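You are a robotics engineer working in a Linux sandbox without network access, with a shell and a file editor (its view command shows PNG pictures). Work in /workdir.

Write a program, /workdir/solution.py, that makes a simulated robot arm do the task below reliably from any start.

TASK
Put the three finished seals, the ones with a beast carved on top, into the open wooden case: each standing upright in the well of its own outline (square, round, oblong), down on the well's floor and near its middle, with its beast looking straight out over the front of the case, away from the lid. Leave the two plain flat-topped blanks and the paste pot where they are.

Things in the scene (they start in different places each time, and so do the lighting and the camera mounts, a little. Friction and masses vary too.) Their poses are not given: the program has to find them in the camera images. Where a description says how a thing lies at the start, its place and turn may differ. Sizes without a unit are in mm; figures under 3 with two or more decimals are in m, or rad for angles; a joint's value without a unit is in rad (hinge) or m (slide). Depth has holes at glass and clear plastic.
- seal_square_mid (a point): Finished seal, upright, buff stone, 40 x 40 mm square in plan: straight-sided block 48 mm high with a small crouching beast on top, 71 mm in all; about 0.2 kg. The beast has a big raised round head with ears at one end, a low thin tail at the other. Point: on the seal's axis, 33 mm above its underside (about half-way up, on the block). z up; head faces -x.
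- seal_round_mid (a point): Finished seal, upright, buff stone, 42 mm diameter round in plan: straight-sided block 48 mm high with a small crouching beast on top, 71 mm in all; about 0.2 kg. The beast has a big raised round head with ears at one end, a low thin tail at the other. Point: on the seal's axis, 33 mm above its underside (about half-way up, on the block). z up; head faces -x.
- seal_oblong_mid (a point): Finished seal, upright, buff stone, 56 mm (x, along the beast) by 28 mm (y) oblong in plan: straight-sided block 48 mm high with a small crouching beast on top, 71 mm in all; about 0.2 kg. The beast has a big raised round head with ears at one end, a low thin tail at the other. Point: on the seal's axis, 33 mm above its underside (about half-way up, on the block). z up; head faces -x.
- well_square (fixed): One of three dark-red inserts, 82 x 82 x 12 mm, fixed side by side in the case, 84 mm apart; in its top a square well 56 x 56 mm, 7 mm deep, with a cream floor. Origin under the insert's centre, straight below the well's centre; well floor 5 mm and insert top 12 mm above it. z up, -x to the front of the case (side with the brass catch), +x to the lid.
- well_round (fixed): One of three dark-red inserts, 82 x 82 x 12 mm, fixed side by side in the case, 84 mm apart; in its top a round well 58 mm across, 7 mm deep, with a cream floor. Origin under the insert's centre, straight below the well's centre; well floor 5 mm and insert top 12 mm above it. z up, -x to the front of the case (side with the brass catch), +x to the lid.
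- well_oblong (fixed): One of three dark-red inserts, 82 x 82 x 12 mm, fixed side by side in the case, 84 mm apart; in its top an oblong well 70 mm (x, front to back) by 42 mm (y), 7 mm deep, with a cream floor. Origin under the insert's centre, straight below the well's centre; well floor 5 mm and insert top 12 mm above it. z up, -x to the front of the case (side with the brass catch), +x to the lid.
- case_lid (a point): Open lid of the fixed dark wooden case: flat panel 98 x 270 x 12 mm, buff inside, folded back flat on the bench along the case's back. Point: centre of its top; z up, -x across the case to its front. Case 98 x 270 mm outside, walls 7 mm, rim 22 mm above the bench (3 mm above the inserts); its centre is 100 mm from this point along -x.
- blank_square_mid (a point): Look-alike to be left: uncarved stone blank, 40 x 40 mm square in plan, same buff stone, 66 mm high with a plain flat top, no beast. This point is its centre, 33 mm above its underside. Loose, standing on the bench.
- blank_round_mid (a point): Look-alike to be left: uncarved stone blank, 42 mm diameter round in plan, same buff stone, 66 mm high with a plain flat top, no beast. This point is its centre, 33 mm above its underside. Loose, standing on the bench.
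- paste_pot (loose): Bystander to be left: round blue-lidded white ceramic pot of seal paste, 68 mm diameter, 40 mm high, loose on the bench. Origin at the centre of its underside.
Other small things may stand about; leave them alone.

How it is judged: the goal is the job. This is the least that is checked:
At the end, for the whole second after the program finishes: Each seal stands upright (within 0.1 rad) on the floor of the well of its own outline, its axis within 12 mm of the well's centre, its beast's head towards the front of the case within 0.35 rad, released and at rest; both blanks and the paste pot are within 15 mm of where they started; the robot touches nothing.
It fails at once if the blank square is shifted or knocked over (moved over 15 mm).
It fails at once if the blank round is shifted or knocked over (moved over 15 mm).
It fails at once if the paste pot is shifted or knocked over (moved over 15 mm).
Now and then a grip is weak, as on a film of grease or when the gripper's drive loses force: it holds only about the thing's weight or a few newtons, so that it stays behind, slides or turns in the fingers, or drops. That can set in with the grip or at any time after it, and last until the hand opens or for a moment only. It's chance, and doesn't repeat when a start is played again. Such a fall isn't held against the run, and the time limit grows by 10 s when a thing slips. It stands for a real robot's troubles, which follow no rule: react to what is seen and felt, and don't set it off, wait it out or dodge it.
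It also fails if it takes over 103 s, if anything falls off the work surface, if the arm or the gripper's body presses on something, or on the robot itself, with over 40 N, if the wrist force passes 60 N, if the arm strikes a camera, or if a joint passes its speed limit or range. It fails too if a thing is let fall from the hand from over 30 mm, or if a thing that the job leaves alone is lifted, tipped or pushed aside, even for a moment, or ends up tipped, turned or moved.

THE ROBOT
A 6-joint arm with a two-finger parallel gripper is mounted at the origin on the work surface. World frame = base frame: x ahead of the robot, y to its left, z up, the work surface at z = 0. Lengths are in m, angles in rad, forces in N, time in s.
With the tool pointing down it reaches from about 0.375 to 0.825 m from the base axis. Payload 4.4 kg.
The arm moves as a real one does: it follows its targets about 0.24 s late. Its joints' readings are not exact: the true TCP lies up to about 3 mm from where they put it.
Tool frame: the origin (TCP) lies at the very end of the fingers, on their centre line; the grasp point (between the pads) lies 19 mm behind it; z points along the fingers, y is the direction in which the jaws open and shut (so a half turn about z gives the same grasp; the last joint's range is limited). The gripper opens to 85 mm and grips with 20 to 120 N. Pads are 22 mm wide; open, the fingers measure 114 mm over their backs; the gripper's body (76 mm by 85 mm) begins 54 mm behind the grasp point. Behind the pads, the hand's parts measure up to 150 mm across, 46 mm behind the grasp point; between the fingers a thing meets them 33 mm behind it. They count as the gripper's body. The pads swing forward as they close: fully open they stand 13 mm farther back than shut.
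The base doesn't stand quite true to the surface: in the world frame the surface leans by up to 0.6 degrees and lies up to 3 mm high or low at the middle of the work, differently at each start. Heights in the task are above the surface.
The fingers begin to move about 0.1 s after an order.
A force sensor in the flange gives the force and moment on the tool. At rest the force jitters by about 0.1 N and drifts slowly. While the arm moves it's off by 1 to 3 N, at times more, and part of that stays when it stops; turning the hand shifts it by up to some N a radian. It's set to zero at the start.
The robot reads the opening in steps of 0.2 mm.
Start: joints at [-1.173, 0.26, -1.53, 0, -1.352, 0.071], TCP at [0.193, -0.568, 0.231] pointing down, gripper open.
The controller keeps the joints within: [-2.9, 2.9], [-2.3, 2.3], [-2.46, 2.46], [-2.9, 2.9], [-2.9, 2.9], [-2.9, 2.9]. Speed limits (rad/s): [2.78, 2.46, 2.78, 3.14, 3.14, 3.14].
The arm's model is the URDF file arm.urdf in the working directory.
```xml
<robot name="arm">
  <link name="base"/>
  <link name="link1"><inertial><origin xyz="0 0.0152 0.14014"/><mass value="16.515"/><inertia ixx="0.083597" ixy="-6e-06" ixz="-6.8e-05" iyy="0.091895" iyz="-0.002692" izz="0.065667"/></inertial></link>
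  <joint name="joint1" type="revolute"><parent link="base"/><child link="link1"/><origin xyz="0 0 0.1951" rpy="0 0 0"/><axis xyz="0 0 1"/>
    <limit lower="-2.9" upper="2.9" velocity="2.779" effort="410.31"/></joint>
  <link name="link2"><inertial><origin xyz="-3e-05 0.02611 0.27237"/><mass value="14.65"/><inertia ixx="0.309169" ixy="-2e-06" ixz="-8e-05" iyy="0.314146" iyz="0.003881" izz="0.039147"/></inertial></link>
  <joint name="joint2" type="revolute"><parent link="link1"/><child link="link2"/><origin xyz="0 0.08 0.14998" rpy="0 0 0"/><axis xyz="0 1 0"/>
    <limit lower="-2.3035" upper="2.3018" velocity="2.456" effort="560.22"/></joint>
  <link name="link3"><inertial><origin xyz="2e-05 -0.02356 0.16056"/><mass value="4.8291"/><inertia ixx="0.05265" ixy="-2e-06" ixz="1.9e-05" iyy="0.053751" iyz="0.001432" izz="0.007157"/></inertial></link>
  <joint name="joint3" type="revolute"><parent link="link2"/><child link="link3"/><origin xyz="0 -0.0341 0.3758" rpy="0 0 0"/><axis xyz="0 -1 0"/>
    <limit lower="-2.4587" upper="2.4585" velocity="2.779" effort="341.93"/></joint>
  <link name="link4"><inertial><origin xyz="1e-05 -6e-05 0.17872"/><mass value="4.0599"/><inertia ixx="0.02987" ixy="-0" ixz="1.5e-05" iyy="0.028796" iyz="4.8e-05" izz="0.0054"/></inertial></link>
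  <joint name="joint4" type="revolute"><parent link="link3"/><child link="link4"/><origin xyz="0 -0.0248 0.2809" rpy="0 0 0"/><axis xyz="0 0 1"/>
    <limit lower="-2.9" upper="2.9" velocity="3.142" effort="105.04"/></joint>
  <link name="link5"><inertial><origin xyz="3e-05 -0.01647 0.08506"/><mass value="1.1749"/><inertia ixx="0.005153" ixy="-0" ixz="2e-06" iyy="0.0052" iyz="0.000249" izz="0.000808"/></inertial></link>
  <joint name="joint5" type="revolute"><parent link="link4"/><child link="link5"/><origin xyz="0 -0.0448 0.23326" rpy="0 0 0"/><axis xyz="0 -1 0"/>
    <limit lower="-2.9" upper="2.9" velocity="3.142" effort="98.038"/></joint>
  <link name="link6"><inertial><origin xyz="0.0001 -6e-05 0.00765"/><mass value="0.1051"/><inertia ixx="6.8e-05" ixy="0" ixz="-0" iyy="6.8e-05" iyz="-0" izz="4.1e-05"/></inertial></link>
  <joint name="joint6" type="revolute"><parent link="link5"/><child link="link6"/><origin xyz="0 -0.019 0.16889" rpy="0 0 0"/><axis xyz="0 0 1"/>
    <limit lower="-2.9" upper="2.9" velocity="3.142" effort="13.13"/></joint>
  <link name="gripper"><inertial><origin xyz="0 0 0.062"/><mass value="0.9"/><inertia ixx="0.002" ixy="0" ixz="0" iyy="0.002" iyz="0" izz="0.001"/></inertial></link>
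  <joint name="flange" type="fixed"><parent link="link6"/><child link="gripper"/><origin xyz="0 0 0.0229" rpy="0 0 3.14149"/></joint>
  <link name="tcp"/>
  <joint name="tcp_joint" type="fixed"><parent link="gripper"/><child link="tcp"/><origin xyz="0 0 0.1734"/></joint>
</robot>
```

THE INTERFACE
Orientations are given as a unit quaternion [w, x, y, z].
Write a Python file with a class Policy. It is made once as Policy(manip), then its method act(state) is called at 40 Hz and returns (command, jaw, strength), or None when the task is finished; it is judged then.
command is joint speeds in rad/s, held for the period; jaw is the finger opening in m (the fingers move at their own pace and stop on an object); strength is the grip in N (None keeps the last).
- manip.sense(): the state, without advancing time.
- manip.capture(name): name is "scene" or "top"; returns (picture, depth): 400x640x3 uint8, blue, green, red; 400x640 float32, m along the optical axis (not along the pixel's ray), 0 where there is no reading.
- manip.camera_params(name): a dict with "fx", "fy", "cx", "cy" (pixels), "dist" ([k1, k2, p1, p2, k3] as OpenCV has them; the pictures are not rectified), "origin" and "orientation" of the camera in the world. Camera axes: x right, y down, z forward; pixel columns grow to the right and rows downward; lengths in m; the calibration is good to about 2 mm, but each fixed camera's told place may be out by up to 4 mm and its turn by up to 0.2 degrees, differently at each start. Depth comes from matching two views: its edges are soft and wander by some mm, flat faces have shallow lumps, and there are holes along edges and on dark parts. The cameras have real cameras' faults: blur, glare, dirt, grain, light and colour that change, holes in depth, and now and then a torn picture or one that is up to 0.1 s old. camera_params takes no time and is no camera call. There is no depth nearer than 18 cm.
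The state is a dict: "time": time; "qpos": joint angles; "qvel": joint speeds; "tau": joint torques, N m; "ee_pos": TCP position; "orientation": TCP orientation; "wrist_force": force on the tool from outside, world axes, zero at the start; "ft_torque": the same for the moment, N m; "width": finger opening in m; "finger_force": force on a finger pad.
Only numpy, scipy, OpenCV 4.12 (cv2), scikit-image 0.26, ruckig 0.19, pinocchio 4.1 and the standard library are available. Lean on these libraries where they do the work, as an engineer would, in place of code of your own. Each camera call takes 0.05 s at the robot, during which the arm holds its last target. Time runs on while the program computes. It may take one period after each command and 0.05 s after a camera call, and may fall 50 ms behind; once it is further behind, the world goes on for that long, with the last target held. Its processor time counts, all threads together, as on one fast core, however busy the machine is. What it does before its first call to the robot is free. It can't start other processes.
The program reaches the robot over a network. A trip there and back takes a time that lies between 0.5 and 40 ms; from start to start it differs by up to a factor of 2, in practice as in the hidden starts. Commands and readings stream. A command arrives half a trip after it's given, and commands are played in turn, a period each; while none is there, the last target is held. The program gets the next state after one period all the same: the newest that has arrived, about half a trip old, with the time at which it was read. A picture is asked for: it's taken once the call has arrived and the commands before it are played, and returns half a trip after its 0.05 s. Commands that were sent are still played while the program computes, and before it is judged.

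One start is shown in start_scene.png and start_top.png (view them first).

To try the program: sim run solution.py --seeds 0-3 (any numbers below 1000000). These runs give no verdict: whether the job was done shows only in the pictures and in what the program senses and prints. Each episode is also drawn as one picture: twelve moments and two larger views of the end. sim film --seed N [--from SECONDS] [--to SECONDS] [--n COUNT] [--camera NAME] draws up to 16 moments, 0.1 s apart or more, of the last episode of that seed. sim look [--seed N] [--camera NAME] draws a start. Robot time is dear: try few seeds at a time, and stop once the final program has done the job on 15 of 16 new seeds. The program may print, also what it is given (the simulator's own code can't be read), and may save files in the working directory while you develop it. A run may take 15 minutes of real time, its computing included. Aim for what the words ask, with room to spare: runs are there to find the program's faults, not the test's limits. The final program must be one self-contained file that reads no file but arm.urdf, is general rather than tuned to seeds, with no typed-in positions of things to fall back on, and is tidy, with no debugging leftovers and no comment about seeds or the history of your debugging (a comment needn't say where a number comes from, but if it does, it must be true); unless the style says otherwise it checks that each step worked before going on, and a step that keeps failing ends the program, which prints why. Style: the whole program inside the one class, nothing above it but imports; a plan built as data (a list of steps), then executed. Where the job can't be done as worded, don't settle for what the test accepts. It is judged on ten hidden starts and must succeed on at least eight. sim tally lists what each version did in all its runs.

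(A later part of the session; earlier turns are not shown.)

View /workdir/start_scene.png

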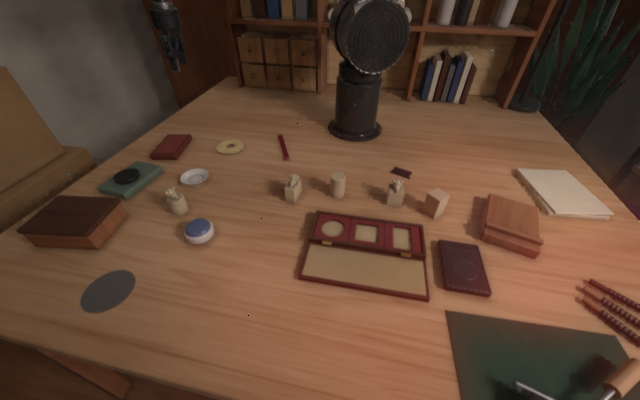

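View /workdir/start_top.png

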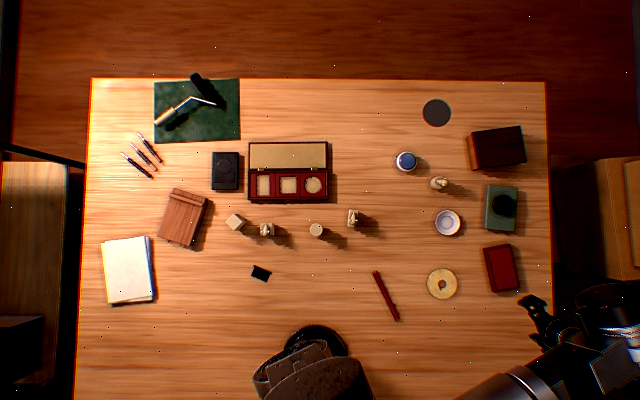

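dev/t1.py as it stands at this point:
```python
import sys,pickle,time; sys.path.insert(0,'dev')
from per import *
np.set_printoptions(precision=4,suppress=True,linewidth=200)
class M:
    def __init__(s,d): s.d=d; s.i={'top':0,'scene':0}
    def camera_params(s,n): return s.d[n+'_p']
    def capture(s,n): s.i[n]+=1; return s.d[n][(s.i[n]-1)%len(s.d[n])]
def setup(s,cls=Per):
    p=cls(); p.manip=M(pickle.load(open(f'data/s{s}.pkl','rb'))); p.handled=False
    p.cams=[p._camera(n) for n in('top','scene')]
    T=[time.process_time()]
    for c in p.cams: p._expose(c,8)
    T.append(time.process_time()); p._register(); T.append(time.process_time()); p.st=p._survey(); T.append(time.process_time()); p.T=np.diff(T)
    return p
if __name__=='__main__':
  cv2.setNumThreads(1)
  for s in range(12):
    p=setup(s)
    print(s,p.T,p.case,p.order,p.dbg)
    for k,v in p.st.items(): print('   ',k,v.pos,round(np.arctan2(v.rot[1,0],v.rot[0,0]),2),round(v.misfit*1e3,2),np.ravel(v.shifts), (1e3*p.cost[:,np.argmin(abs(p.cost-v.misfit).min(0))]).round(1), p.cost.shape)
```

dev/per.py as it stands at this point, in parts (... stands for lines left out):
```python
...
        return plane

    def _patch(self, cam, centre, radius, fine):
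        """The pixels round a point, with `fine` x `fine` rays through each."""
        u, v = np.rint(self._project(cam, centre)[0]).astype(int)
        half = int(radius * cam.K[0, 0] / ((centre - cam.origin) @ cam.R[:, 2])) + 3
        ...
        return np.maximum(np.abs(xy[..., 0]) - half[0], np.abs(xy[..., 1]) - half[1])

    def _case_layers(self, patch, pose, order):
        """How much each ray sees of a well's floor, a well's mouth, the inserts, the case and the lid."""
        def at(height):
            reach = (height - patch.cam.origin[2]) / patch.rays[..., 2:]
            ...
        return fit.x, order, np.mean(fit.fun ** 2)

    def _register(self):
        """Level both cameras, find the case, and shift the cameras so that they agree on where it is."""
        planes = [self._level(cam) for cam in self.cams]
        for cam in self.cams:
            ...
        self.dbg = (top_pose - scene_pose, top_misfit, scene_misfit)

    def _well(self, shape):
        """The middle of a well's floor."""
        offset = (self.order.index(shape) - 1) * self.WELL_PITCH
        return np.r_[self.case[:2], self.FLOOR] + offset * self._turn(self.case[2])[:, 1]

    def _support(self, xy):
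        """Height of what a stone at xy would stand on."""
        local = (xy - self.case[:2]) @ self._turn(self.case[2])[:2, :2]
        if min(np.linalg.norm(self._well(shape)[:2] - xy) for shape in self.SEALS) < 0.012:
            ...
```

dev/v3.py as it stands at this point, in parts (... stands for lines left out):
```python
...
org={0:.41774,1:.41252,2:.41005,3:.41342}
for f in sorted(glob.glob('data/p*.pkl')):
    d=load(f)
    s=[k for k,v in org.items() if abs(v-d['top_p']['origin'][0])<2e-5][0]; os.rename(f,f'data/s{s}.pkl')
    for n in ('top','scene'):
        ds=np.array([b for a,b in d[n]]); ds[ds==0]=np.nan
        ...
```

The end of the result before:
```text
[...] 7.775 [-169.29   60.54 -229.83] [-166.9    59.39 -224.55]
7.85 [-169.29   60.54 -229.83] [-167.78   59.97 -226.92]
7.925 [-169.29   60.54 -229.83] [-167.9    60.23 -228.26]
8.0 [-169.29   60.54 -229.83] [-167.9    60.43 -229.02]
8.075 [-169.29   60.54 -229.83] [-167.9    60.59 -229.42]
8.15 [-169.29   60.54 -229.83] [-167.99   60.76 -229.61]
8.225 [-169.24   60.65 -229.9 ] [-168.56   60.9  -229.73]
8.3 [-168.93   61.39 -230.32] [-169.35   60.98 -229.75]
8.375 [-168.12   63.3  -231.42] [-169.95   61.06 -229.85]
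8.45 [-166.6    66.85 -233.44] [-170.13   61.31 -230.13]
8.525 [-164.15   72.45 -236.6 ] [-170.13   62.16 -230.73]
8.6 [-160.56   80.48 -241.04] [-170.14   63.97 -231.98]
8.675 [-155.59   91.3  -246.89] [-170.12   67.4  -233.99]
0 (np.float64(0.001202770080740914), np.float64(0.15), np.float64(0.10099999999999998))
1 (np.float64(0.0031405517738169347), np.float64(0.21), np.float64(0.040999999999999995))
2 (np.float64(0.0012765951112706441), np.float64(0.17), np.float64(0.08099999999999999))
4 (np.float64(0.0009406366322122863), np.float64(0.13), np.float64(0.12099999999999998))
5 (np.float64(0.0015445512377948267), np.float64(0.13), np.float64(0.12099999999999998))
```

```bash
cd /workdir; cat > solution.py <<'E'
import itertools
from types import SimpleNamespace

import cv2
import numpy as np
import pinocchio as pin
import ruckig
from scipy import ndimage
from scipy.optimize import approx_fprime, least_squares, linear_sum_assignment
from scipy.spatial.transform import Rotation
from skimage.morphology import h_maxima
from skimage.segmentation import watershed


class Policy:
    """Seats the three carved seals in their wells.

    Each round surveys the bench, builds a list of steps for one seal that is not yet seated, and executes it.
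    Stones are found by rendering their shapes and comparing with the cameras: depth tells which stone is where,
    colour gives the exact pose. Poses are in the bench frame: the world frame, levelled so that the bench is z = 0.
    A stone's own frame has its origin on the axis, MID above the underside, and the beast's head towards -x.
    """

    class Fault(Exception):
        """A step did not work."""

    # Stones: half length, half width and height of the block; the beast as balls (x, y, z above the underside, radius).
    BLOCK = {"square": (0.020, 0.020, 0.048), "round": (0.021, 0.021, 0.048), "oblong": (0.028, 0.014, 0.048),
             "square blank": (0.020, 0.020, 0.066), "round blank": (0.021, 0.021, 0.066)}
    SEALS = ("square", "round", "oblong")
    MID, SEAL_HEIGHT = 0.033, 0.071
    BEAST = 1e-3 * np.array([[-10.3, 0, 59.0, 12.4], [-7.5, 10.3, 67.0, 4.5], [-7.5, -10.3, 67.0, 4.5], [-19.0, 0, 57.0, 4.8],
                             [0.7, 0, 53.7, 8.9], [9.0, 0, 51.8, 6.1], [16.4, 0, 50.5, 3.4]], np.float32)

    # Case: half sizes, and heights above the bench.
    WELL = {"square": (0.028, 0.028), "round": (0.029, 0.029), "oblong": (0.035, 0.021)}
    CASE, WALL, WELL_PITCH, LID_OFFSET = (0.049, 0.135), 0.007, 0.084, (0.1, 0.0)
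    FLOOR, INSERT, RIM, LID = 0.012, 0.019, 0.022, 0.012

    # Cameras: blur in pixels, and the point of the workspace about which they are levelled.
    COLOUR_BLUR = {"top": 0.45, "scene": 0.8}
    DEPTH_BLUR = {"top": 1.4, "scene": 1.0}
    MIDDLE = np.array([0.55, 0.0, 0.0])

    # Hand and arm.
    GRASP_POINT = 0.019     # behind the TCP
    PALM_ROOM = 0.028       # how far a held seal may reach behind the grasp point
    GRIP = 25.0             # closing presses the seal on the bench with about the grip force, so it is kept low
    PERIOD = 0.025
    JOINT_SPEED = np.array([1.3, 1.1, 1.3, 1.6, 1.6, 2.0])
    HOVER = 0.083           # height of a seal's middle before it is let down
    TRANSIT = 0.13          # height of the empty hand's TCP between jobs

    # When a seal counts as seated, and how long to keep trying.
    OFF_CENTRE, OFF_HEADING, OFF_UPRIGHT, OFF_FLOOR = 0.0045, 0.14, 0.09, 0.004
    TRIES, LAST_START = 5, 88.0

    def __init__(self, manip):
        self.model = pin.buildModelFromUrdf("arm.urdf")
        self.data = self.model.createData()
        self.tcp = self.model.getFrameId("tcp")
        self.manip = manip
        self.cams = [self._camera(name) for name in ("top", "scene")]
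        self.bench = pin.SE3.Identity()
        self.bias, self.bias_cov = np.zeros(3), 0.003 ** 2 * np.eye(2)
        self.state = self.q = self.park = self.case = self.order = self.held = self.obstacles = None
        self.stones, self.bystanders = {}, None
        self.jaw = 0.085
        self.script = self._run()

    def act(self, state):
        self.state = state
        speeds = next(self.script, None)
        return None if speeds is None else (speeds, self.jaw, self.GRIP)

    # ------------------------------------------------------------------ the job

    def _run(self):
        self.q = self.park = np.array(self.state["qpos"])
        tries = dict.fromkeys(self.SEALS, 0)
        try:
            self._survey(None)
            while todo := [kind for kind in self.SEALS if self._flaw(kind)]:
                flaws = "; ".join(f"the {kind} seal is {self._flaw(kind)}" for kind in todo)
                todo = [kind for kind in todo if tries[kind] < self.TRIES]
                if not todo or self.state["time"] > self.LAST_START:
                    raise self.Fault(f"out of {'time' if todo else 'tries'}: {flaws}")
                kind, steps = self._plan(todo)
                tries[kind] += 1
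                try:
                    yield from self._execute(steps)
                except self.Fault as fault:
                    self._say(f"{kind} seal: {fault}")
                    yield from self._execute(self._plan_retreat())
                self._survey(kind)
                self._say(f"the {kind} seal is {self._flaw(kind) or 'seated'}")
            self._say("all three seals are seated")
        except self.Fault as fault:
            self._say(f"giving up: {fault}")

    def _execute(self, steps):
        for name, *arguments in steps:
            yield from getattr(self, "_do_" + name)(*arguments)

    def _say(self, text):
        print(f"{self.state['time']:5.1f} s  {text}")

    def _seat(self, kind):
        """The pose of a seal seated in its well."""
        return pin.SE3(self._turn(self.case[2]), self._well(kind) + (0, 0, self.MID))

    def _flaw(self, kind):
        """What keeps a seal from counting as seated, or None."""
        error = self._seat(kind).actInv(self.stones[kind])
        off, tilt, heading = np.linalg.norm(error.translation[:2]), self._tilt(error), self._yaw(error)
        if tilt > self.OFF_UPRIGHT:
            return f"tilted by {tilt:.2f} rad"
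        if off > self.OFF_CENTRE:
            return f"{1e3 * off:.0f} mm from the middle of its well"
        if error.translation[2] > self.OFF_FLOOR:
            return "not down on the floor of its well"
        if abs(heading) > self.OFF_HEADING:
            return f"turned by {heading:.2f} rad"
        return None

    # ------------------------------------------------------------------ planning

    def _plan(self, todo):
        """The seal to move next and the steps for it: into its well if it can be, else upright onto a free spot."""
        for direct in (True, False):
            options = [option for kind in todo for option in self._options(kind, direct)]
            for option in sorted(options, key=lambda o: -o.score):
                route = self._route(option)
                if route is None:
                    continue
                return option.kind, [
                    ("jaw", option.opening),
                    ("swing", option.q_above),
                    ("descend", option.hand),
                    ("grip", option.kind, option.width),
                    ("lift", route[0]),
                    ("carry", route),
                    *([("sight", option.goal)] if direct else []),
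                    ("set_down", option.goal),
                    ("release", option.release),
                    ("rise",),
                    ("swing", self.park),
                ]
        raise self.Fault(f"no safe way to move the {' or the '.join(todo)} seal")

    def _plan_retreat(self):
        """Steps that empty the hand safely and clear the cameras' view."""
        steps = []
        if self.held is not None and self.state["width"] > 0.008:
            steps += [("put_aside",), ("release", self.held.width + 0.012)]
        elif self.state["width"] > 0.008:
            steps += [("release", max(self.jaw, self.state["width"] + 0.006))]
        self.held, held = None, self.held
        return [("resume", held)] + steps + [("rise",), ("swing", self.park)]

    def _options(self, kind, direct):
        """Ways to move a seal, scored by the room the hand has at both ends."""
        seal, around = self.stones[kind], self._around(kind)
        if direct and self._tilt(seal) > 0.5:
            return
        goals = [self._seat(kind)] if direct else self._free_spots(kind)
        for hand, width, handicap in self._grasps(kind):
            opening, room = self._best_opening(hand, width, around)
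            q_above = self._reach(self._at_height(hand, max(self.TRANSIT, hand.translation[2] + 0.08)))
            if room < 0.002 or q_above is None:
                continue
            grasp = hand.actInv(seal)
            for goal in goals:
                end = goal * grasp.inverse()
                release, end_room = self._best_opening(end, width, around)
                end_room = min(end_room, self._seal_room(kind, goal, around[around[:, 2] > 0.03]))
                q_end = self._reach(end)
                if end_room < 0.002 or q_end is None:
                    continue
                effort = np.abs(q_end - q_above).sum() + (0 if direct else 3 * abs(self._yaw(goal)))
                yield SimpleNamespace(kind=kind, hand=hand, width=width, opening=opening, release=release, goal=goal,
                                      grasp=grasp, q_above=q_above, score=min(room, end_room) - handicap - 1e-4 * effort)

    def _grasps(self, kind):
        """Hand poses on a seal, each with the width gripped and a handicap. Across the beast is best."""
        seal = self.stones[kind]
        a, b, _ = self.BLOCK[kind]
        axis = seal.rotation[:, 2]
        if self._tilt(seal) <= 0.5:
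            turns = {0.0: 0.0, np.pi / 2: 0.005}
            if kind == "round":
                turns = {turn: 0.002 * abs(turn) for turn in np.linspace(-1.0, 1.0, 9)}
            ways = [(seal.rotation @ self._turn(turn)[:, 1], -axis, a if turn > 1.5 else b, handicap)
                    for turn, handicap in turns.items()]
        else:
            face = np.argmin(np.abs(seal.rotation[2, :2]))
            across = np.cross(axis, (0, 0, 1)) if kind == "round" else seal.rotation[:, face]
            across = across / np.linalg.norm(across)
            up = np.cross(across, axis)
            ways = [(across, -np.sin(lean) * axis - np.cos(lean) * np.sign(up[2]) * up, (a, b)[face], handicap)
                    for lean, handicap in ((0.8, 0.0), (0.55, 0.002), (0.3, 0.004))]
        surface = self._surface(kind, seal)
        centre = seal.translation + 0.005 * axis
        for across, along, half_width, handicap in ways:
            lowest_tip = centre[2] + self.GRASP_POINT * along[2] - 0.011 * np.hypot(*along[:2])
            back = max(((centre - surface) @ along).max() - self.PALM_ROOM,
                       (lowest_tip - surface[:, 2].min() - 0.006) / along[2])
            for y in (across, -across):
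                rotation = np.c_[np.cross(y, along), y, along]
                yield pin.SE3(rotation, centre + (self.GRASP_POINT - back) * along), 2 * half_width, handicap

    def _free_spots(self, kind):
        """Upright poses on bare bench, near the seal and well within reach."""
        here, around = self.stones[kind].translation, self._around(kind)
        spots = [np.array([r * np.cos(a), r * np.sin(a), self.MID])
                 for r in np.arange(0.44, 0.7, 0.03) for a in np.arange(-0.6, 0.61, 0.06)]

        def merit(spot):
            return min(np.linalg.norm(around[:, :2] - spot[:2], axis=1).min(), 0.08) - 0.05 * np.linalg.norm(spot - here)

        spot = max((spot for spot in spots if self._support(spot[:2]) == 0), key=merit)
        return [pin.SE3(self._turn(yaw), spot) for yaw in np.arange(-np.pi, np.pi, np.pi / 6)]

    def _route(self, option):
        """Hand poses for the lowest clear carry, passing round tall things rather than over them; None if there is none."""
        around = self._around(option.kind)
        around = around[around[:, 2] > 0.03]
        start, to_hand = self.stones[option.kind], option.grasp.inverse()
        short = pin.log3(option.goal.rotation @ start.rotation.T)
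        long = short * (1 - 2 * np.pi / max(np.linalg.norm(short), 1e-6))
        for turn in (short, long):
            for rise, bulge in itertools.product((0.0, 0.04, 0.06), (0.0, 0.04, -0.04, 0.08, -0.08, 0.12, -0.12)):
                seals = self._line(self._at_height(start, self.HOVER + rise), self._at_height(option.goal, self.HOVER + rise),
                                   turn, bulge)
                if all(min(self._seal_room(option.kind, seal, around),
                           self._hand_room(seal * to_hand, option.width, option.width, around)) > 0.014 for seal in seals):
                    route = [seal * to_hand for seal in seals]
                    if self._follow([option.hand] + route + [option.goal * to_hand], option.q_above) is not None:
                        return route
                    if bulge == 0:
                        break
        return None

    def _around(self, kind):
        """Points on everything that stands on the bench, except one seal."""
        return np.vstack([self.obstacles] + [self._surface(k, pose) for k, pose in self.stones.items() if k != kind])

    def _best_opening(self, hand, width, around):
        """The opening that leaves the most room, to the seal inside and to other things outside; and that room."""
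        around = around[np.linalg.norm(around - hand.translation, axis=1) < 0.15]
        return max(((width + 2 * gap, min(gap, self._hand_room(hand, width, width + 2 * gap, around)))
                    for gap in (0.011, 0.009, 0.007, 0.005)), key=lambda choice: choice[1])

    @staticmethod
    def _hand_boxes(width, opening):
        """Fingers, knuckles and body as the jaws move from `opening` to `width`: half x, half y, front end's z."""
        tip, root = (np.sqrt(0.0575 ** 2 - (w / 2 - 0.0055) ** 2) - 0.0572 for w in (width, opening))
        return [(0.012, opening / 2 + 0.0145, tip), (0.015, opening / 2 + 0.021, root - 0.036),
                (0.02, opening / 2 + 0.033, root - 0.044), (0.042, 0.075, -0.073)]

    def _hand_room(self, hand, width, opening, points):
        x, y, z = ((points - hand.translation) @ hand.rotation).T
        return min(self._box_distance(np.abs(x) - a, np.abs(y) - b, z - front)
                   for a, b, front in self._hand_boxes(width, opening))

    def _seal_room(self, kind, seal, points):
        a, b, _ = self.BLOCK[kind]
        x, y, z = ((points - seal.translation) @ seal.rotation).T
        return self._box_distance(np.abs(x) - a, np.abs(y) - b, np.abs(z) - (self.SEAL_HEIGHT - self.MID))

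    @staticmethod
    def _box_distance(*excess):
        """Distance from a box to the nearest point, given how far the points lie beyond its faces on each axis."""
        return np.sqrt(sum(np.maximum(e, 0) ** 2 for e in excess).min(initial=1.0))

    # ------------------------------------------------------------------ steps

    def _do_jaw(self, opening):
        self.jaw = opening
        yield np.zeros(6)

    def _do_swing(self, q):
        yield from self._drive(np.linspace(self.q, q, 20), 0.8)

    def _do_descend(self, hand):
        """Bring the open fingers down round the seal."""
        yield from self._settle(0.002)
        if (yield from self._go(hand, 0.08, touch=7.0)):
            raise self.Fault("the fingers met something on the way down")

    def _do_grip(self, kind, width):
        self.jaw = 0.0
        yield from self._await_fingers()
        self.held = SimpleNamespace(kind=kind, width=self.state["width"], source=self._hand(),
                                    grasp=self._hand().actInv(self.stones[kind]))
        if abs(self.state["width"] - width) > 0.006:
            raise self.Fault(f"the fingers closed to {1e3 * self.state['width']:.0f} mm instead of {1e3 * width:.0f} mm")
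        self._check_grip()

    def _do_lift(self, hand):
        yield from self._drive(self._path(self._line(self._hand(), hand)), 0.1, watch=True)

    def _do_carry(self, route):
        yield from self._drive(self._path(route), 0.22, watch=True)

    def _do_sight(self, goal):
        """Over the well, see where the seal really is. This shows slips, and how far arm and cameras disagree."""
        held = self.held
        yield from self._go(self._at_height(goal, self.HOVER) * held.grasp.inverse(), 0.1, watch=True)
        hand = self._hand(self.state["qpos"])
        expected = hand * held.grasp
        seen = self._see_held(hand, expected)
        # The jaws centre the seal across the grip, so the arm's error at the pick only shows along the pads.
        response = np.eye(2) - np.outer(hand.rotation[:2, 0], held.source.rotation[:2, 0])
        gain = self.bias_cov @ response.T @ np.linalg.inv(response @ self.bias_cov @ response.T + 0.002 ** 2 * np.eye(2))
        if np.linalg.norm(seen - expected.translation) < 0.012:
            self.bias[:2] += gain @ (seen - expected.translation)[:2]
            self.bias_cov = (np.eye(2) - gain @ response) @ self.bias_cov + 0.001 ** 2 * np.eye(2)
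        held.grasp = self._hand(self.state["qpos"]).actInv(pin.SE3(expected.rotation, seen))

    def _do_set_down(self, goal):
        """Let the seal down until it is felt to stand."""
        hand = goal * self.held.grasp.inverse()
        height = hand.translation[2]
        touched = yield from self._go(self._at_height(hand, height + 0.011), 0.05, touch=5.0, watch=True)
        if not touched:
            yield from self._go(self._at_height(hand, height - 0.004), 0.009, touch=3.5, watch=True)

    def _do_resume(self, held):
        self.held = held
        yield from self._settle(0.002)

    def _do_put_aside(self):
        """Set a badly held seal down by touch: straight below if that is bare bench, else where it came from."""
        held, hand = self.held, self._hand()
        seal = hand * held.grasp
        below = np.linalg.norm(self._around(held.kind)[:, :2] - seal.translation[:2], axis=1).min()
        if self._tilt(seal) < 0.2 and below > 0.045:
            end = self._at_height(hand, hand.translation[2] - seal.translation[2] + self.MID)
        else:
            end = held.source
            if np.linalg.norm((hand.translation - end.translation)[:2]) > 0.01:
                height = end.translation[2] + 0.12
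                yield from self._go(self._at_height(hand, height), 0.1)
                q_end = self._reach(self._at_height(end, height))
                yield from self._drive(np.linspace(self.q, q_end, 20), 0.25)
                if (yield from self._go(self._at_height(end, height - 0.08), 0.1, touch=5.0)):
                    return
        yield from self._go(self._at_height(end, end.translation[2] - 0.001), 0.025, touch=3.5)

    def _do_release(self, opening):
        self.jaw, self.held = opening, None
        yield from self._await_fingers()
        if self.state["width"] < opening - 0.004:
            raise self.Fault("the fingers did not open")

    def _do_rise(self):
        hand, self.held = self._hand(), None
        height = max(self.TRANSIT, hand.translation[2])
        yield from self._drive(self._path(self._line(hand, self._at_height(hand, height))), 0.15)

    def _await_fingers(self):
        widths = []
        while len(widths) < 10 or (np.ptp(widths[-5:]) > 0.0003 and len(widths) < 60):
            widths.append(self.state["width"])
            yield np.zeros(6)

    def _check_grip(self):
        if abs(self.state["width"] - self.held.width) > 0.003:
            raise self.Fault("it slipped in the fingers")

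    # ------------------------------------------------------------------ motion

    @staticmethod
    def _turn(yaw, pitch=0.0, roll=0.0):
        return pin.rpy.rpyToMatrix(float(roll), float(pitch), float(yaw))

    @staticmethod
    def _yaw(pose):
        return np.arctan2(pose.rotation[1, 0], pose.rotation[0, 0])

    @staticmethod
    def _tilt(pose):
        return np.arccos(np.clip(pose.rotation[2, 2], -1, 1))

    @staticmethod
    def _at_height(pose, z):
        return pin.SE3(pose.rotation, np.r_[pose.translation[:2], z])

    @staticmethod
    def _line(start, end, turn=None, bulge=0.0):
        """Poses from start to end, turning by a rotation vector and bowing sideways by `bulge`."""
        turn = pin.log3(end.rotation @ start.rotation.T) if turn is None else turn
        step = end.translation - start.translation
        side = np.array([-step[1], step[0], 0]) / max(np.hypot(*step[:2]), 1e-6)
        return [pin.SE3(pin.exp3(u * turn) @ start.rotation, start.translation + u * step + 4 * u * (1 - u) * bulge * side)
                for u in np.linspace(0, 1, 30)]

    def _fk(self, q):
        pin.framesForwardKinematics(self.model, self.data, np.asarray(q))
        return self.data.oMf[self.tcp].copy()

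    def _hand(self, q=None):
        """The hand's pose as the cameras would see it, at the joints' target unless told otherwise."""
        pose = self.bench.actInv(self._fk(self.q if q is None else q))
        return pin.SE3(pose.rotation, pose.translation + self.bias)

    def _ik(self, hand, q):
        target = self.bench * pin.SE3(hand.rotation, hand.translation - self.bias)
        for _ in range(40):
            error = pin.log6(self._fk(q).actInv(target)).vector
            if np.linalg.norm(error) < 1e-6:
                return q
            jacobian = pin.computeFrameJacobian(self.model, self.data, q, self.tcp)
            step = np.linalg.solve(jacobian.T @ jacobian + 1e-6 * np.eye(6), jacobian.T @ error)
            q = q + step * min(1.0, 0.4 / np.abs(step).max())
        return None

    def _allowed(self, q, margin):
        return q is not None and (np.abs(q) < self.model.upperPositionLimit - margin).all() and q[2] < -0.2

    def _reach(self, hand):
        """Joints for a hand pose with the elbow up, or None."""
        bearing = np.arctan2(hand.translation[1], hand.translation[0])
        q = self._ik(hand, np.r_[bearing, self.park[1:5], bearing - self._yaw(hand)])
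        q = None if q is None else (q + np.pi) % (2 * np.pi) - np.pi
        return q if self._allowed(q, 0.06) else None

    def _follow(self, poses, q, margin=0.05):
        """Joints along a run of hand poses, starting from q; None if the arm cannot follow."""
        path = [q]
        for pose in poses:
            path.append(self._ik(pose, path[-1]))
            if not self._allowed(path[-1], margin) or np.abs(path[-1] - path[-2]).max() > 0.6:
                return None
        return np.array(path)

    def _path(self, poses):
        path = self._follow(poses, self.q, 0.01)
        if path is None:
            raise self.Fault("the arm cannot follow the path")
        return path

    def _go(self, hand, speed, touch=None, watch=False):
        """Move the hand in a straight line and come to rest; True if a touch cut the move short."""
        path = self._path(self._line(self._hand(), hand))
        touched = yield from self._drive(path, speed, touch, watch, settle=0.0008)
        return touched

    def _drive(self, path, speed, touch=None, watch=False, settle=None):
        """Run along a joint path. Stop if pushed up by `touch` newtons; with `watch`, check the grip as it goes."""
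        places = np.array([self._fk(q).translation for q in path])
        pace = np.maximum((np.abs(np.diff(path, axis=0)) / self.JOINT_SPEED).max(1),
                          np.linalg.norm(np.diff(places, axis=0), axis=1) / speed)
        marks = np.r_[0, np.cumsum(pace + 1e-6)]
        request, profile = ruckig.InputParameter(1), ruckig.Trajectory(1)
        request.target_position, request.max_velocity = [marks[-1]], [1.0]
        request.max_acceleration, request.max_jerk = [3.5], [20.0]
        ruckig.Ruckig(1).calculate(request, profile)
        yield np.zeros(6)
        forces = [self.state["wrist_force"]]
        for tick in itertools.count(1):
            time = tick * self.PERIOD
            if time > profile.duration + self.PERIOD and (settle is None or time > profile.duration + 0.8 or self._at_rest(settle)):
                return False
            mark = profile.at_time(min(time, profile.duration))[0][0]
            yield self._command([np.interp(mark, marks, joint) for joint in path.T])
            forces.append(self.state["wrist_force"])
            if watch:
                self._check_grip()
            if touch and np.mean(forces[-2:], axis=0)[2] - np.median(forces[:12], axis=0)[2] > touch:
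                yield from self._halt()
                return True
            if watch and np.linalg.norm(forces[-1] - forces[max(tick - 6, 0)]) > 25.0 and tick > 20:
                yield from self._halt()
                raise self.Fault("the hand ran into something")

    def _command(self, q):
        """The speeds that take the joints' target towards q in one period."""
        speeds = (q - self.q) / self.PERIOD
        speeds /= max(1.0, (np.abs(speeds) / (1.1 * self.JOINT_SPEED)).max())
        self.q = self.q + speeds * self.PERIOD
        return speeds

    def _halt(self):
        """Take the target, which runs ahead of the arm, back to where the arm is."""
        here = np.array(self.state["qpos"])
        for _ in range(8):
            yield self._command(here)

    def _at_rest(self, tolerance):
        error = pin.log6(self._fk(self.q).actInv(self._fk(self.state["qpos"])))
        return np.linalg.norm(error.linear) < tolerance and np.linalg.norm(error.angular) < 10 * tolerance

    def _settle(self, tolerance):
        for _ in range(32):
            if self._at_rest(tolerance):
                return
            yield np.zeros(6)

    # ------------------------------------------------------------------ cameras

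    def _camera(self, name):
        p = self.manip.camera_params(name)
        K = np.array([[p["fx"], 0, p["cx"]], [0, p["fy"], p["cy"]], [0, 0, 1]])
        pixels = np.stack(np.meshgrid(np.arange(640.0), np.arange(400.0)), -1)
        rays = cv2.undistortPoints(pixels.reshape(-1, 1, 2), K, np.array(p["dist"])).reshape(400, 640, 2)
        return SimpleNamespace(name=name, K=K, dist=np.array(p["dist"]), origin=np.array(p["origin"]),
                               R=Rotation.from_quat(p["orientation"], scalar_first=True).as_matrix(),
                               rays=np.dstack([rays, np.ones((400, 640))]).astype(np.float32))

    def _expose(self, cam, count=7):
        """Take several frames and keep their middle values, which rids them of grain, holes and tears."""
        pictures, depths = zip(*(self.manip.capture(cam.name) for _ in range(count)))
        cam.colour = np.mean(self._ranked(pictures)[2:-2], axis=0, dtype=np.float32)
        depths = np.array(self._ranked(depths))
        holes = (depths == 0).sum(0)
        middle = np.minimum([(holes + count - 1) // 2, (holes + count) // 2], count - 1)
        cam.depth = np.take_along_axis(depths, middle, 0).mean(0)
        cam.depth[holes > count - 2] = np.nan
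        self._unproject(cam)

    @staticmethod
    def _ranked(frames):
        """The frames sorted pixel by pixel; for so few, this is much faster than np.sort."""
        frames = list(frames)
        for end in range(len(frames), 1, -1):
            for i in range(end - 1):
                frames[i], frames[i + 1] = np.minimum(frames[i], frames[i + 1]), np.maximum(frames[i], frames[i + 1])
        return frames

    @staticmethod
    def _unproject(cam):
        cam.points = cv2.transform(cam.rays * cam.depth[..., None], np.c_[cam.R, cam.origin])

    @staticmethod
    def _project(cam, points):
        local = (np.reshape(points, (-1, 3)) - cam.origin) @ cam.R
        return cv2.projectPoints(local, np.zeros(3), np.zeros(3), cam.K, cam.dist)[0].reshape(-1, 2)

    def _silhouette(self, cam, points, margin):
        """The pixels covered by the convex hull of some points, and `margin` pixels more."""
        mask = np.zeros(cam.depth.shape, np.uint8)
        hull = cv2.convexHull(np.rint(self._project(cam, points)).astype(np.int32))
        cv2.fillConvexPoly(mask, hull, 1)
        cv2.polylines(mask, [hull], True, 1, 2 * margin)
        return mask > 0

    def _level(self, cam):
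        """Correct a camera's pose so that the bench it sees is z = 0; return the bench's height and slopes."""
        p = cam.points[::3, ::3].reshape(-1, 3) - self.MIDDLE
        p = p[(np.abs(p) < (0.3, 0.5, 0.025)).all(1)]
        design = np.c_[np.ones(len(p)), p[:, :2]]
        plane = np.array([np.median(p[:, 2]), 0, 0])
        for band in (0.008, 0.005, 0.003, 0.003):
            near = np.abs(design @ plane - p[:, 2]) < band
            plane = np.linalg.lstsq(design[near], p[near, 2], rcond=None)[0]
        correction = self._bench_frame(plane).inverse()
        cam.origin, cam.R = correction.act(cam.origin), correction.rotation @ cam.R
        self._unproject(cam)
        return plane

    def _bench_frame(self, plane):
        lean = self._turn(0, -plane[1], plane[2])
        return pin.SE3(lean, self.MIDDLE + (0, 0, plane[0]) - lean @ self.MIDDLE)

    def _patch(self, cam, centre, radius, fine):
        """The pixels round a point, with `fine` x `fine` rays through each."""
        u, v = np.rint(self._project(cam, centre)[0]).astype(int)
        half = int(radius * cam.K[0, 0] / ((centre - cam.origin) @ cam.R[:, 2])) + 3
        window = np.s_[max(v - half, 0):v + half + 1, max(u - half, 0):u + half + 1]
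        rays = cv2.resize(cam.rays[window], None, fx=fine, fy=fine) @ cam.R.T.astype(np.float32)
        return SimpleNamespace(cam=cam, window=window, rays=rays, colour=cam.colour[window], points=cam.points[window])

    @staticmethod
    def _soften(patch, layers, blur):
        """Values per ray, as the camera's pixels would show them."""
        small = cv2.resize(layers.astype(np.float32, copy=False), patch.colour.shape[1::-1], interpolation=cv2.INTER_AREA)
        return cv2.GaussianBlur(small, (0, 0), blur, borderType=cv2.BORDER_REPLICATE)

    # ------------------------------------------------------------------ seeing the case

    def _register(self):
        """Level both cameras, find the case, and shift the cameras so that they agree on where it is."""
        top, scene = self.cams
        plane = np.mean([self._level(cam) for cam in self.cams], axis=0)
        # The cameras' heights are about as uncertain as the bench's, so half of the height seen is believed.
        self.bench = self._bench_frame(plane * (0.5, 1, 1))
        top_pose, self.order = self._fit_case(top, self._spot_case(top), itertools.permutations(self.SEALS))
        scene_pose, _ = self._fit_case(scene, top_pose, [self.order])
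        if (np.abs(top_pose - scene_pose) > (0.02, 0.02, 0.05)).any():
            raise self.Fault("the cameras disagree on where the case is")
        self.case = (top_pose + scene_pose) / 2
        for cam, pose in zip(self.cams, (top_pose, scene_pose)):
            cam.origin[:2] += self.case[:2] - pose[:2]
            self._unproject(cam)

    @staticmethod
    def _outline(shape, half, xy):
        """Signed distance from a round or rectangular outline, negative inside."""
        if shape == "round":
            return np.hypot(xy[..., 0], xy[..., 1]) - half[0]
        return np.maximum(np.abs(xy[..., 0]) - half[0], np.abs(xy[..., 1]) - half[1])

    def _case_layers(self, patch, pose, order):
        """How much each ray sees of a well's floor, a well's mouth, the inserts, the case and the lid."""
        def at(height):
            reach = (height - patch.cam.origin[2]) / patch.rays[..., 2:]
            return (patch.cam.origin[:2] + reach * patch.rays[..., :2] - pose[:2]) @ self._turn(pose[2])[:2, :2]

        def wells(xy):
            return np.min([self._outline(shape, self.WELL[shape], xy - (0, (i - 1) * self.WELL_PITCH))
                           for i, shape in enumerate(order)], axis=0)

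        mouth, rim = wells(at(self.INSERT)), at(self.RIM)
        distances = [np.maximum(mouth, wells(at(self.FLOOR))), mouth,
                     self._outline("box", np.subtract(self.CASE, self.WALL), rim), self._outline("box", self.CASE, rim),
                     self._outline("box", self.CASE, at(self.LID) - self.LID_OFFSET)]
        return np.clip(0.5 - np.dstack(distances) / 0.003, 0, 1)

    def _spot_case(self, cam):
        """Rough pose (x, y, yaw) of the case, by matching its light and dark pattern on a plan view of the bench."""
        cell, half = 0.005, 41
        x, y = np.meshgrid(np.arange(0.15, 1.0, cell), np.arange(-0.65, 0.65, cell), indexing="ij")
        uv = self._project(cam, np.dstack([x, y, np.full_like(x, self.INSERT)])).reshape(*x.shape, 2)
        plan = cv2.remap(np.sqrt(cam.colour[..., 1]), uv.astype(np.float32), None, cv2.INTER_LINEAR)
        grid = cell * np.stack(np.meshgrid(*[np.arange(-half, half + 1)] * 2, indexing="ij"), -1)
        matches = []
        for yaw in np.arange(-np.pi, np.pi, 0.1):
            xy = grid @ self._turn(yaw)[:2, :2]
            light = self._outline("box", np.subtract(self.CASE, self.WALL), xy - self.LID_OFFSET) < 0
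            for i in (-1, 0, 1):
                light |= self._outline("box", (0.028, 0.025), xy - (0, i * self.WELL_PITCH)) < 0
            inside = (self._outline("box", self.CASE, xy) < 0) | (self._outline("box", self.CASE, xy - self.LID_OFFSET) < 0)
            template = (inside * (light - light[inside].mean())).astype(np.float32)
            _, score, _, (j, i) = cv2.minMaxLoc(cv2.matchTemplate(plan, template, cv2.TM_CCORR))
            matches.append((score, x[i + half, 0], y[0, j + half], yaw))
        return np.array(max(matches)[1:])

    def _fit_case(self, cam, pose, orders):
        """The case's pose, and the order of its wells, that best explain one camera's picture."""
        patch = self._patch(cam, np.r_[pose[:2], self.INSERT], 0.145, 1)
        seen = self._case_layers(patch, pose, self.SEALS)[..., 2] > 0.99
        seen &= ~ndimage.binary_dilation(patch.points[..., 2] > 0.032, iterations=2)
        patch.rays = patch.rays[seen]
        green = patch.colour[seen][:, 1]
        green = (green - green.mean()) / green.std()

        def misfit(trial, order):
            design = np.c_[np.ones(len(green)), self._case_layers(patch, trial, order)[0, :, :2]]
            return design @ np.linalg.lstsq(design, green, rcond=None)[0] - green

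        fits = [(least_squares(misfit, pose, args=(order,), x_scale=(1, 1, 10), max_nfev=12, xtol=1e-4), order)
                for order in orders]
        fit, order = min(fits, key=lambda candidate: candidate[0].cost)
        if np.mean(fit.fun ** 2) > 0.4:
            raise self.Fault(f"the {cam.name} camera does not show the case's wells")
        return fit.x, order

    def _well(self, shape):
        """The middle of a well's floor."""
        offset = (self.order.index(shape) - 1) * self.WELL_PITCH
        return np.r_[self.case[:2], self.FLOOR] + offset * self._turn(self.case[2])[:, 1]

    def _support(self, xy):
        """Height of what a stone at xy would stand on."""
        local = (xy - self.case[:2]) @ self._turn(self.case[2])[:2, :2]
        if min(np.linalg.norm(self._well(shape)[:2] - xy) for shape in self.SEALS) < 0.012:
            return self.FLOOR
        if self._outline("box", self.CASE, local) < 0:
            return self.INSERT
        return self.LID if self._outline("box", self.CASE, local - self.LID_OFFSET) < 0 else 0.0

    # ------------------------------------------------------------------ seeing the stones

    def _survey(self, moved):
        """Bring the stones' poses and the other obstacles up to date; `moved` names the seal just handled."""
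        for _ in range(3):
            for cam in self.cams:
                self._expose(cam)
            if self.case is None:
                self._register()
            lumps = self._lumps({})
            found = self._identify(lumps, list(self.BLOCK), False)
            missing = [kind for kind in self.SEALS if kind not in found]
            if missing:
                lumps = self._lumps(found) + [np.r_[pose.translation[:2], self.SEAL_HEIGHT] for pose in found.values()]
                found |= self._identify(lumps, missing, True, found.values())
                missing = [kind for kind in self.SEALS if kind not in found]
            if not missing:
                break
        else:
            raise self.Fault(f"cannot see the {' or the '.join(missing)} seal")
        for kind, pose in found.items():
            known = self.stones.get(kind)
            if known is not None and kind != moved and np.linalg.norm(known.translation - pose.translation) < 0.005:
                found[kind] = known
            elif kind != "round blank":
                found[kind] = self._refine(kind, pose, self._others(lumps, pose.translation))
        self.stones = found
        if self.bystanders is None:
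            self.bystanders = self._lumps(found)
        p = self.cams[0].points
        standing = ndimage.binary_opening((p[..., 2] > 0.008) & (p[..., 2] < 0.11) & (p[..., 0] > 0.25) & (p[..., 0] < 0.9))
        self.obstacles = p[::2, ::2][(standing & ~self._stone_pixels(found))[::2, ::2]]

    def _stone_pixels(self, stones):
        mask = np.zeros(self.cams[0].depth.shape, bool)
        for kind, pose in stones.items():
            mask |= self._silhouette(self.cams[0], self._surface(kind, pose), 3)
        return mask

    def _surface(self, kind, pose):
        """Points on a stone's surface."""
        a, b, h = self.BLOCK[kind]
        angles = np.linspace(0, 2 * np.pi, 24, endpoint=False)
        ring = np.c_[np.cos(angles), np.sin(angles)]
        if not kind.startswith("round"):
            ring /= np.abs(ring).max(1, keepdims=True)
        levels = [(1.0, z) for z in np.linspace(0, h, 7)] + [(0.5, h)]
        points = [np.c_[ring * (a, b) * scale, np.full(len(ring), z)] for scale, z in levels]
        if kind in self.SEALS:
            spokes = np.array([s for s in itertools.product((-1, 0, 1), (-1, 0, 1), (0, 1)) if any(s)])
            points += [ball[:3] + ball[3] * spokes / np.linalg.norm(spokes, axis=1, keepdims=True) for ball in self.BEAST[:3]]
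        return (np.vstack(points) - (0, 0, self.MID)) @ pose.rotation.T + pose.translation

    def _lumps(self, known):
        """Centre and top height of everything stone-sized that the top camera sees, apart from the known stones."""
        p = self.cams[0].points
        reach = np.hypot(p[..., 0], p[..., 1])
        inside = (reach > 0.28) & (reach < 0.9) & (p[..., 0] > 0.2) & ~self._stone_pixels(known)
        window = ndimage.find_objects(inside.astype(int))[0]
        p, inside = p[window], ndimage.binary_closing(inside[window])
        height = np.nan_to_num(p[..., 2])
        height = np.where(np.isnan(p[..., 2]), cv2.medianBlur(height, 5), height)
        height = cv2.GaussianBlur(height, (0, 0), 1.0) * inside
        raised = np.clip(1e3 * height, 18, 255).astype(np.uint8)
        labels = watershed(-height, ndimage.label(h_maxima(raised, 7), np.ones((3, 3)))[0], mask=height > 0.022)
        lumps = []
        for i, box in enumerate(ndimage.find_objects(labels)):
            if box is not None:
                own = np.where(labels[box] == i + 1, height[box], 0)
                body = p[box][own > max(own.max() - 0.028, 0.0)]
                if own.max() < 0.11 and 40 < len(body) < 450:
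                    lumps.append(np.r_[np.nanmean(body[:, :2], axis=0), own.max()])
        return lumps

    @staticmethod
    def _others(lumps, centre):
        return [lump for lump in lumps if np.linalg.norm(lump[:2] - centre[:2]) > 0.02]

    def _identify(self, lumps, kinds, fallen, taken=()):
        """Rough poses of the stones that the lumps match: standing ones, and with `fallen` lying ones too."""
        worst = 0.0075 if fallen else 0.005
        cost, poses = np.full((len(kinds), len(lumps) + len(kinds)), worst), {}
        settled = [pose.translation for pose in taken] + (self.bystanders or [])
        for j, lump in enumerate(lumps):
            support = self._support(lump[:2])
            standing = lump[2] - support > 0.057
            if not (standing or fallen) or any(np.linalg.norm(lump[:2] - spot[:2]) < 0.008 for spot in settled):
                continue
            centre = np.r_[lump[:2], (lump[2] + support) / 2]
            patches = [self._stone_patch(cam, centre, self._others(lumps, lump), 1) for cam in self.cams]
            for i, kind in enumerate(kinds):
                for rotation, height in self._rests(kind, standing, fallen):
                    misfit, pose = self._match(patches, kind, pin.SE3(rotation, np.r_[lump[:2], support + height]))
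                    if misfit < cost[i, j]:
                        cost[i, j], poses[i, j] = misfit, pose
        return {kinds[i]: poses[i, j] for i, j in zip(*linear_sum_assignment(cost ** 2)) if (i, j) in poses}

    def _rests(self, kind, standing, lying):
        """The ways a stone can rest: its rotation, and the height of its middle over the support."""
        yaws = np.arange({"round blank": 1, "square blank": 4}.get(kind, 16)) * np.pi / 8
        rests = [(self._turn(yaw), self.MID) for yaw in yaws if standing]
        return rests + [(self._turn(yaw, np.pi / 2) @ self._turn(side * np.pi / 2), self.BLOCK[kind][side % 2])
                        for yaw in yaws for side in range(4) if lying]

    def _stone_patch(self, cam, centre, others, fine, hidden=None):
        """A patch round a stone, with the bench and case behind it, and a mask of the pixels other things spoil."""
        patch = self._patch(cam, centre, 0.046, fine)
        patch.case = self._case_layers(patch, self.case, self.order)
        patch.ground = np.maximum(patch.case[..., 3] * self.INSERT - patch.case[..., 0] * (self.INSERT - self.FLOOR),
                                  patch.case[..., 4] * self.LID).astype(np.float32)
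        own = np.linalg.norm(patch.points[..., :2] - centre[:2], axis=-1)
        foreign = own > 0.06
        for other in others:
            foreign |= np.linalg.norm(patch.points[..., :2] - other[:2], axis=-1) < own
        foreign &= patch.points[..., 2] > self._soften(patch, patch.ground, 1.0) + 0.012
        patch.clear = ~ndimage.binary_dilation(ndimage.binary_opening(foreign))
        if hidden is not None:
            patch.clear &= ~hidden[patch.window]
        patch.height = np.nan_to_num(patch.points[..., 2])
        patch.measured = patch.clear & np.isfinite(patch.points[..., 2])
        return patch

    def _cast(self, patch, kind, pose, shade=False):
        """Ray-cast a stone: the height image it gives, and with `shade`, layers of which its picture is a linear mix."""
        a, b, h = self.BLOCK[kind]
        balls = self.BEAST if kind in self.SEALS else self.BEAST[:0]
        centres, radii = balls[:, :3], balls[:, 3]
        d = pose.rotation.T.astype(np.float32) @ patch.rays.reshape(-1, 3).T
        length = np.linalg.norm(d, axis=0)
        d /= length
        eye = pose.actInv(patch.cam.origin).astype(np.float32)
        skip = -eye @ d
        o = (eye + np.float32((0, 0, self.MID)))[:, None] + skip * d
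        with np.errstate(divide="ignore", invalid="ignore"):
            low, high = (np.float32([[-a], [-b], [0]]) - o) / d, (np.float32([[a], [b], [h]]) - o) / d
            enter, leave = np.minimum(low, high), np.maximum(low, high)
            if kind.startswith("round"):
                flat = d[0] ** 2 + d[1] ** 2
                mid = -(o[0] * d[0] + o[1] * d[1]) / flat
                root = np.sqrt(mid ** 2 - (o[0] ** 2 + o[1] ** 2 - a * a) / flat)
                enter[:2], leave[:2] = mid - root, mid + root
            to_block = np.where(enter.max(0) < leave.min(0), enter.max(0), np.inf)
            along = centres @ d - (o * d).sum(0)
            inside = along ** 2 + (radii ** 2 - (centres ** 2).sum(1))[:, None] + 2 * centres @ o - (o * o).sum(0)
            to_balls = np.where(inside > 0, along - np.sqrt(inside), np.inf)
        t = np.minimum(to_block, to_balls.min(0, initial=np.inf))
        height = patch.cam.origin[2] + ((t + skip) / length).reshape(patch.ground.shape) * patch.rays[..., 2]
        height = self._soften(patch, np.maximum(height, patch.ground), self.DEPTH_BLUR[patch.cam.name])
        if not shade:
            return height
        hit = np.flatnonzero(np.isfinite(t))
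        p = (o[:, hit] + t[hit] * d[:, hit]).T
        face = enter[:, hit].argmax(0)
        normal = -np.sign(d[:, hit].T) * np.eye(3, dtype=np.float32)[face]
        if kind.startswith("round"):
            normal[face < 2] = p[face < 2] * (1 / a, 1 / a, 0)
        beast = t[hit] < to_block[hit]
        if beast.any():
            ball = to_balls[:, hit[beast]].argmin(0)
            normal[beast] = (p[beast] - centres[ball]) / radii[ball, None]
        facing = np.maximum(normal @ centres.T - (normal * p).sum(1)[:, None], 0)
        apart = (p * p).sum(1)[:, None] - 2 * p @ centres.T + (centres ** 2).sum(1) + 1e-7
        occlusion = np.minimum((radii ** 2 * facing / (apart * np.sqrt(apart))).sum(1), 1)
        layers = np.zeros((len(t), 7), np.float32)
        layers[hit] = np.c_[np.ones(len(hit)), normal, beast, occlusion, (face == 2) & ~beast]
        return height, self._soften(patch, layers.reshape(*patch.ground.shape, -1), self.COLOUR_BLUR[patch.cam.name])

    def _match(self, patches, kind, pose):
        """Misfit of a pose to the height images, each free to shift a few pixels; and the pose moved by those shifts."""
        costs, moves = [], []
        for patch in patches:
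            model = cv2.copyMakeBorder(self._cast(patch, kind, pose), 3, 3, 3, 3, cv2.BORDER_REPLICATE)
            error = np.lib.stride_tricks.sliding_window_view(model, patch.height.shape) - patch.height
            cost = (np.minimum(error ** 2, 0.02 ** 2) * patch.measured).sum((2, 3)) / max(patch.measured.sum(), 1)
            row, column = np.unravel_index(cost.argmin(), cost.shape)
            cam = patch.cam
            ray = pose.translation - cam.origin
            ray = ray + cam.R[:, :2] @ (3 - column, 3 - row) * (ray @ cam.R[:, 2]) / cam.K[0, 0]
            moves.append(cam.origin + ray * (pose.translation[2] - cam.origin[2]) / ray[2])
            costs.append(cost[row, column])
        return np.sqrt(np.mean(costs)), pin.SE3(pose.rotation, np.mean(moves, axis=0))

    def _weigh(self, patch, kind, pose):
        """Choose a patch's pixels for the colour fit, model their background, and weigh them by how well they fit."""
        cover = self._cast(patch, kind, pose, shade=True)[1][..., 0]
        patch.used = ndimage.binary_dilation(cover > 0.5, iterations=4) & patch.clear
        if patch.used.sum() < 80:
            return False
        blue, green, red = np.sqrt(patch.colour[patch.used] + 10).T
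        light = (blue + green + red) / 3
        patch.channels = np.c_[light / light.mean(), (red - blue) / light]
        rows, columns = (np.exp(-(5 * index[:, None] / max(cover.shape) - np.arange(0.5, 5)) ** 2)
                         for index in np.nonzero(patch.used))
        patch.backdrop = np.c_[(rows[:, :, None] * columns[:, None, :]).reshape(len(light), -1),
                               self._soften(patch, patch.case, self.COLOUR_BLUR[patch.cam.name])[patch.used]]
        patch.trust, patch.noise = np.ones(len(light)), 1.0
        error = self._residuals(patch, kind, pose)[0]
        patch.noise = 1.48 * np.median(np.abs(error), axis=0) + 0.004
        patch.trust = 1 / (1 + ((error / patch.noise) ** 2).sum(1) / 8)
        return True

    def _residuals(self, patch, kind, pose):
        """Weighted misfits of a pose: in colour, with lighting and background solved for, and in height."""
        height, layers = self._cast(patch, kind, pose, shade=True)
        layers = layers[patch.used]
        design = np.c_[layers, (1 - layers[:, :1]) * patch.backdrop]
        weighted = design.T * patch.trust
        mix = np.linalg.solve(weighted @ design + 1e-3 * np.eye(design.shape[1]), weighted @ patch.channels)
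        colour = (design @ mix - patch.channels) / patch.noise * np.sqrt(patch.trust)[:, None]
        return colour, np.tanh((height - patch.height)[patch.measured] / 0.008)

    def _polish(self, patches, kind, pose, spread, rounds):
        """Least-squares pose. `spread` is the prior deviation of x, y, z (mm) and of the turns about them (0.05 rad)."""
        free = np.flatnonzero(spread)

        def moved(x):
            change = np.zeros(6)
            change[free] = x
            return pin.SE3(pin.exp3(0.05 * change[3:]) @ pose.rotation, pose.translation + 1e-3 * change[:3])

        def misfit(x):
            terms = [term.ravel() for patch in usable for term in self._residuals(patch, kind, moved(x))]
            # Neighbouring pixels' errors are far from independent, hence the discount against the prior.
            return np.concatenate([0.3 * np.concatenate(terms), x / np.take(spread, free)])

        x = np.zeros(len(free))
        for _ in range(rounds):
            usable = [patch for patch in patches if self._weigh(patch, kind, moved(x))]
            if not usable:
                break
            slope = approx_fprime(x, misfit, np.where(x > 0, -0.6, 0.6))
            step = np.clip(-1.5 * np.linalg.lstsq(slope, misfit(x), rcond=None)[0], -3, 3)
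            x = x + step
            if np.abs(step).max() < 0.2:
                break
        return moved(x)

    def _refine(self, kind, pose, others):
        """Exact pose from both cameras. A stone standing clear of the case is level; any other may lean."""
        patches = [self._stone_patch(cam, pose.translation, others, 3) for cam in self.cams]
        corners = pose.translation[:2] + 0.025 * np.array([(1, 1), (1, -1), (-1, 1), (-1, -1)])
        if self._tilt(pose) < 0.01 and not any(self._support(corner) for corner in corners):
            return self._polish(patches, kind, pose, (5, 5, 0, 0, 0, 8), 7 if kind in self.SEALS else 3)
        pose = self._polish(patches, kind, pose, (5, 5, 3, 2, 2, 8), 8)
        return pin.SE3(self._turn(self._yaw(pose)), pose.translation) if self._tilt(pose) < self.OFF_UPRIGHT else pose

    def _see_held(self, hand, expected):
        """Where the scene camera sees the middle of the held seal."""
        cam, held = self.cams[1], self.held
        self._expose(cam, 5)
        hidden = np.zeros(cam.depth.shape, bool)
        for (a, b, front), side in itertools.product(self._hand_boxes(held.width, held.width), (-1, 1)):
            inner = held.width / 2 if front > -0.06 else 0.0
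            corners = np.array(list(itertools.product((-a, a), (side * inner, side * b), (front, -0.15))))
            hidden |= self._silhouette(cam, corners @ hand.rotation.T + hand.translation, 2)
        others = [pose.translation for kind, pose in self.stones.items() if kind != held.kind]
        centre = expected.translation - (0, 0, 0.008)
        patch = self._stone_patch(cam, centre, others, 1, hidden)
        matches = [self._match([patch], held.kind, self._at_height(expected, expected.translation[2] - slide))
                   for slide in (0.0, 0.006, 0.01, 0.014, 0.018, 0.022)]
        misfit, pose = min(matches, key=lambda match: match[0])
        if misfit > 0.8 * matches[0][0]:
            misfit, pose = matches[0]
        if misfit > 0.009:
            raise self.Fault("it does not hang in the hand as it should")
        patch = self._stone_patch(cam, centre, others, 3, hidden)
        return self._polish([patch], held.kind, pose, (4, 4, 1.5, 0, 0, 0), 7).translation
E
cat > dev/t4.py <<'E'
import sys,pickle,time; sys.path[:0]=['dev','.']
from t1 import M
from solution import *
np.set_printoptions(precision=4,suppress=True,linewidth=200); cv2.setNumThreads(1)
for s in range(12):
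    d=pickle.load(open(f'data/s{s}.pkl','rb')); p=Policy(M(d)); p.state=d['state']; p.q=p.park=d['state']['qpos']
    t=time.process_time(); p._survey(None); t1=time.process_time()
    print(s,round(t1-t,2),len(p.obstacles),[(k,v.translation[:2],round(float(p._yaw(v)),2)) for k,v in p.stones.items()])
    todo=list(p.SEALS)
    while todo:
        t=time.process_time(); k,st=p._plan(todo); t1=time.process_time()
        o=max(p._options(k,True),key=lambda o:o.score); r=st[5][1]
        print('   ',k,round(t1-t,2),'score',round(o.score*1e3,1),'w',o.width,round(o.opening,3),round(o.release,3),'tcp z',o.hand.translation[2].round(3),'carry z',r[0].translation[2].round(3),'q6',o.q_above[5].round(2),'bulge',np.linalg.norm(r[15].translation-(r[0].translation*14+r[-1].translation*15)/29).round(2))
        todo.remove(k); p.stones[k]=p._seat(k)
E
export OMP_NUM_THREADS=1 OPENBLAS_NUM_THREADS=1; python3 dev/t4.py
```

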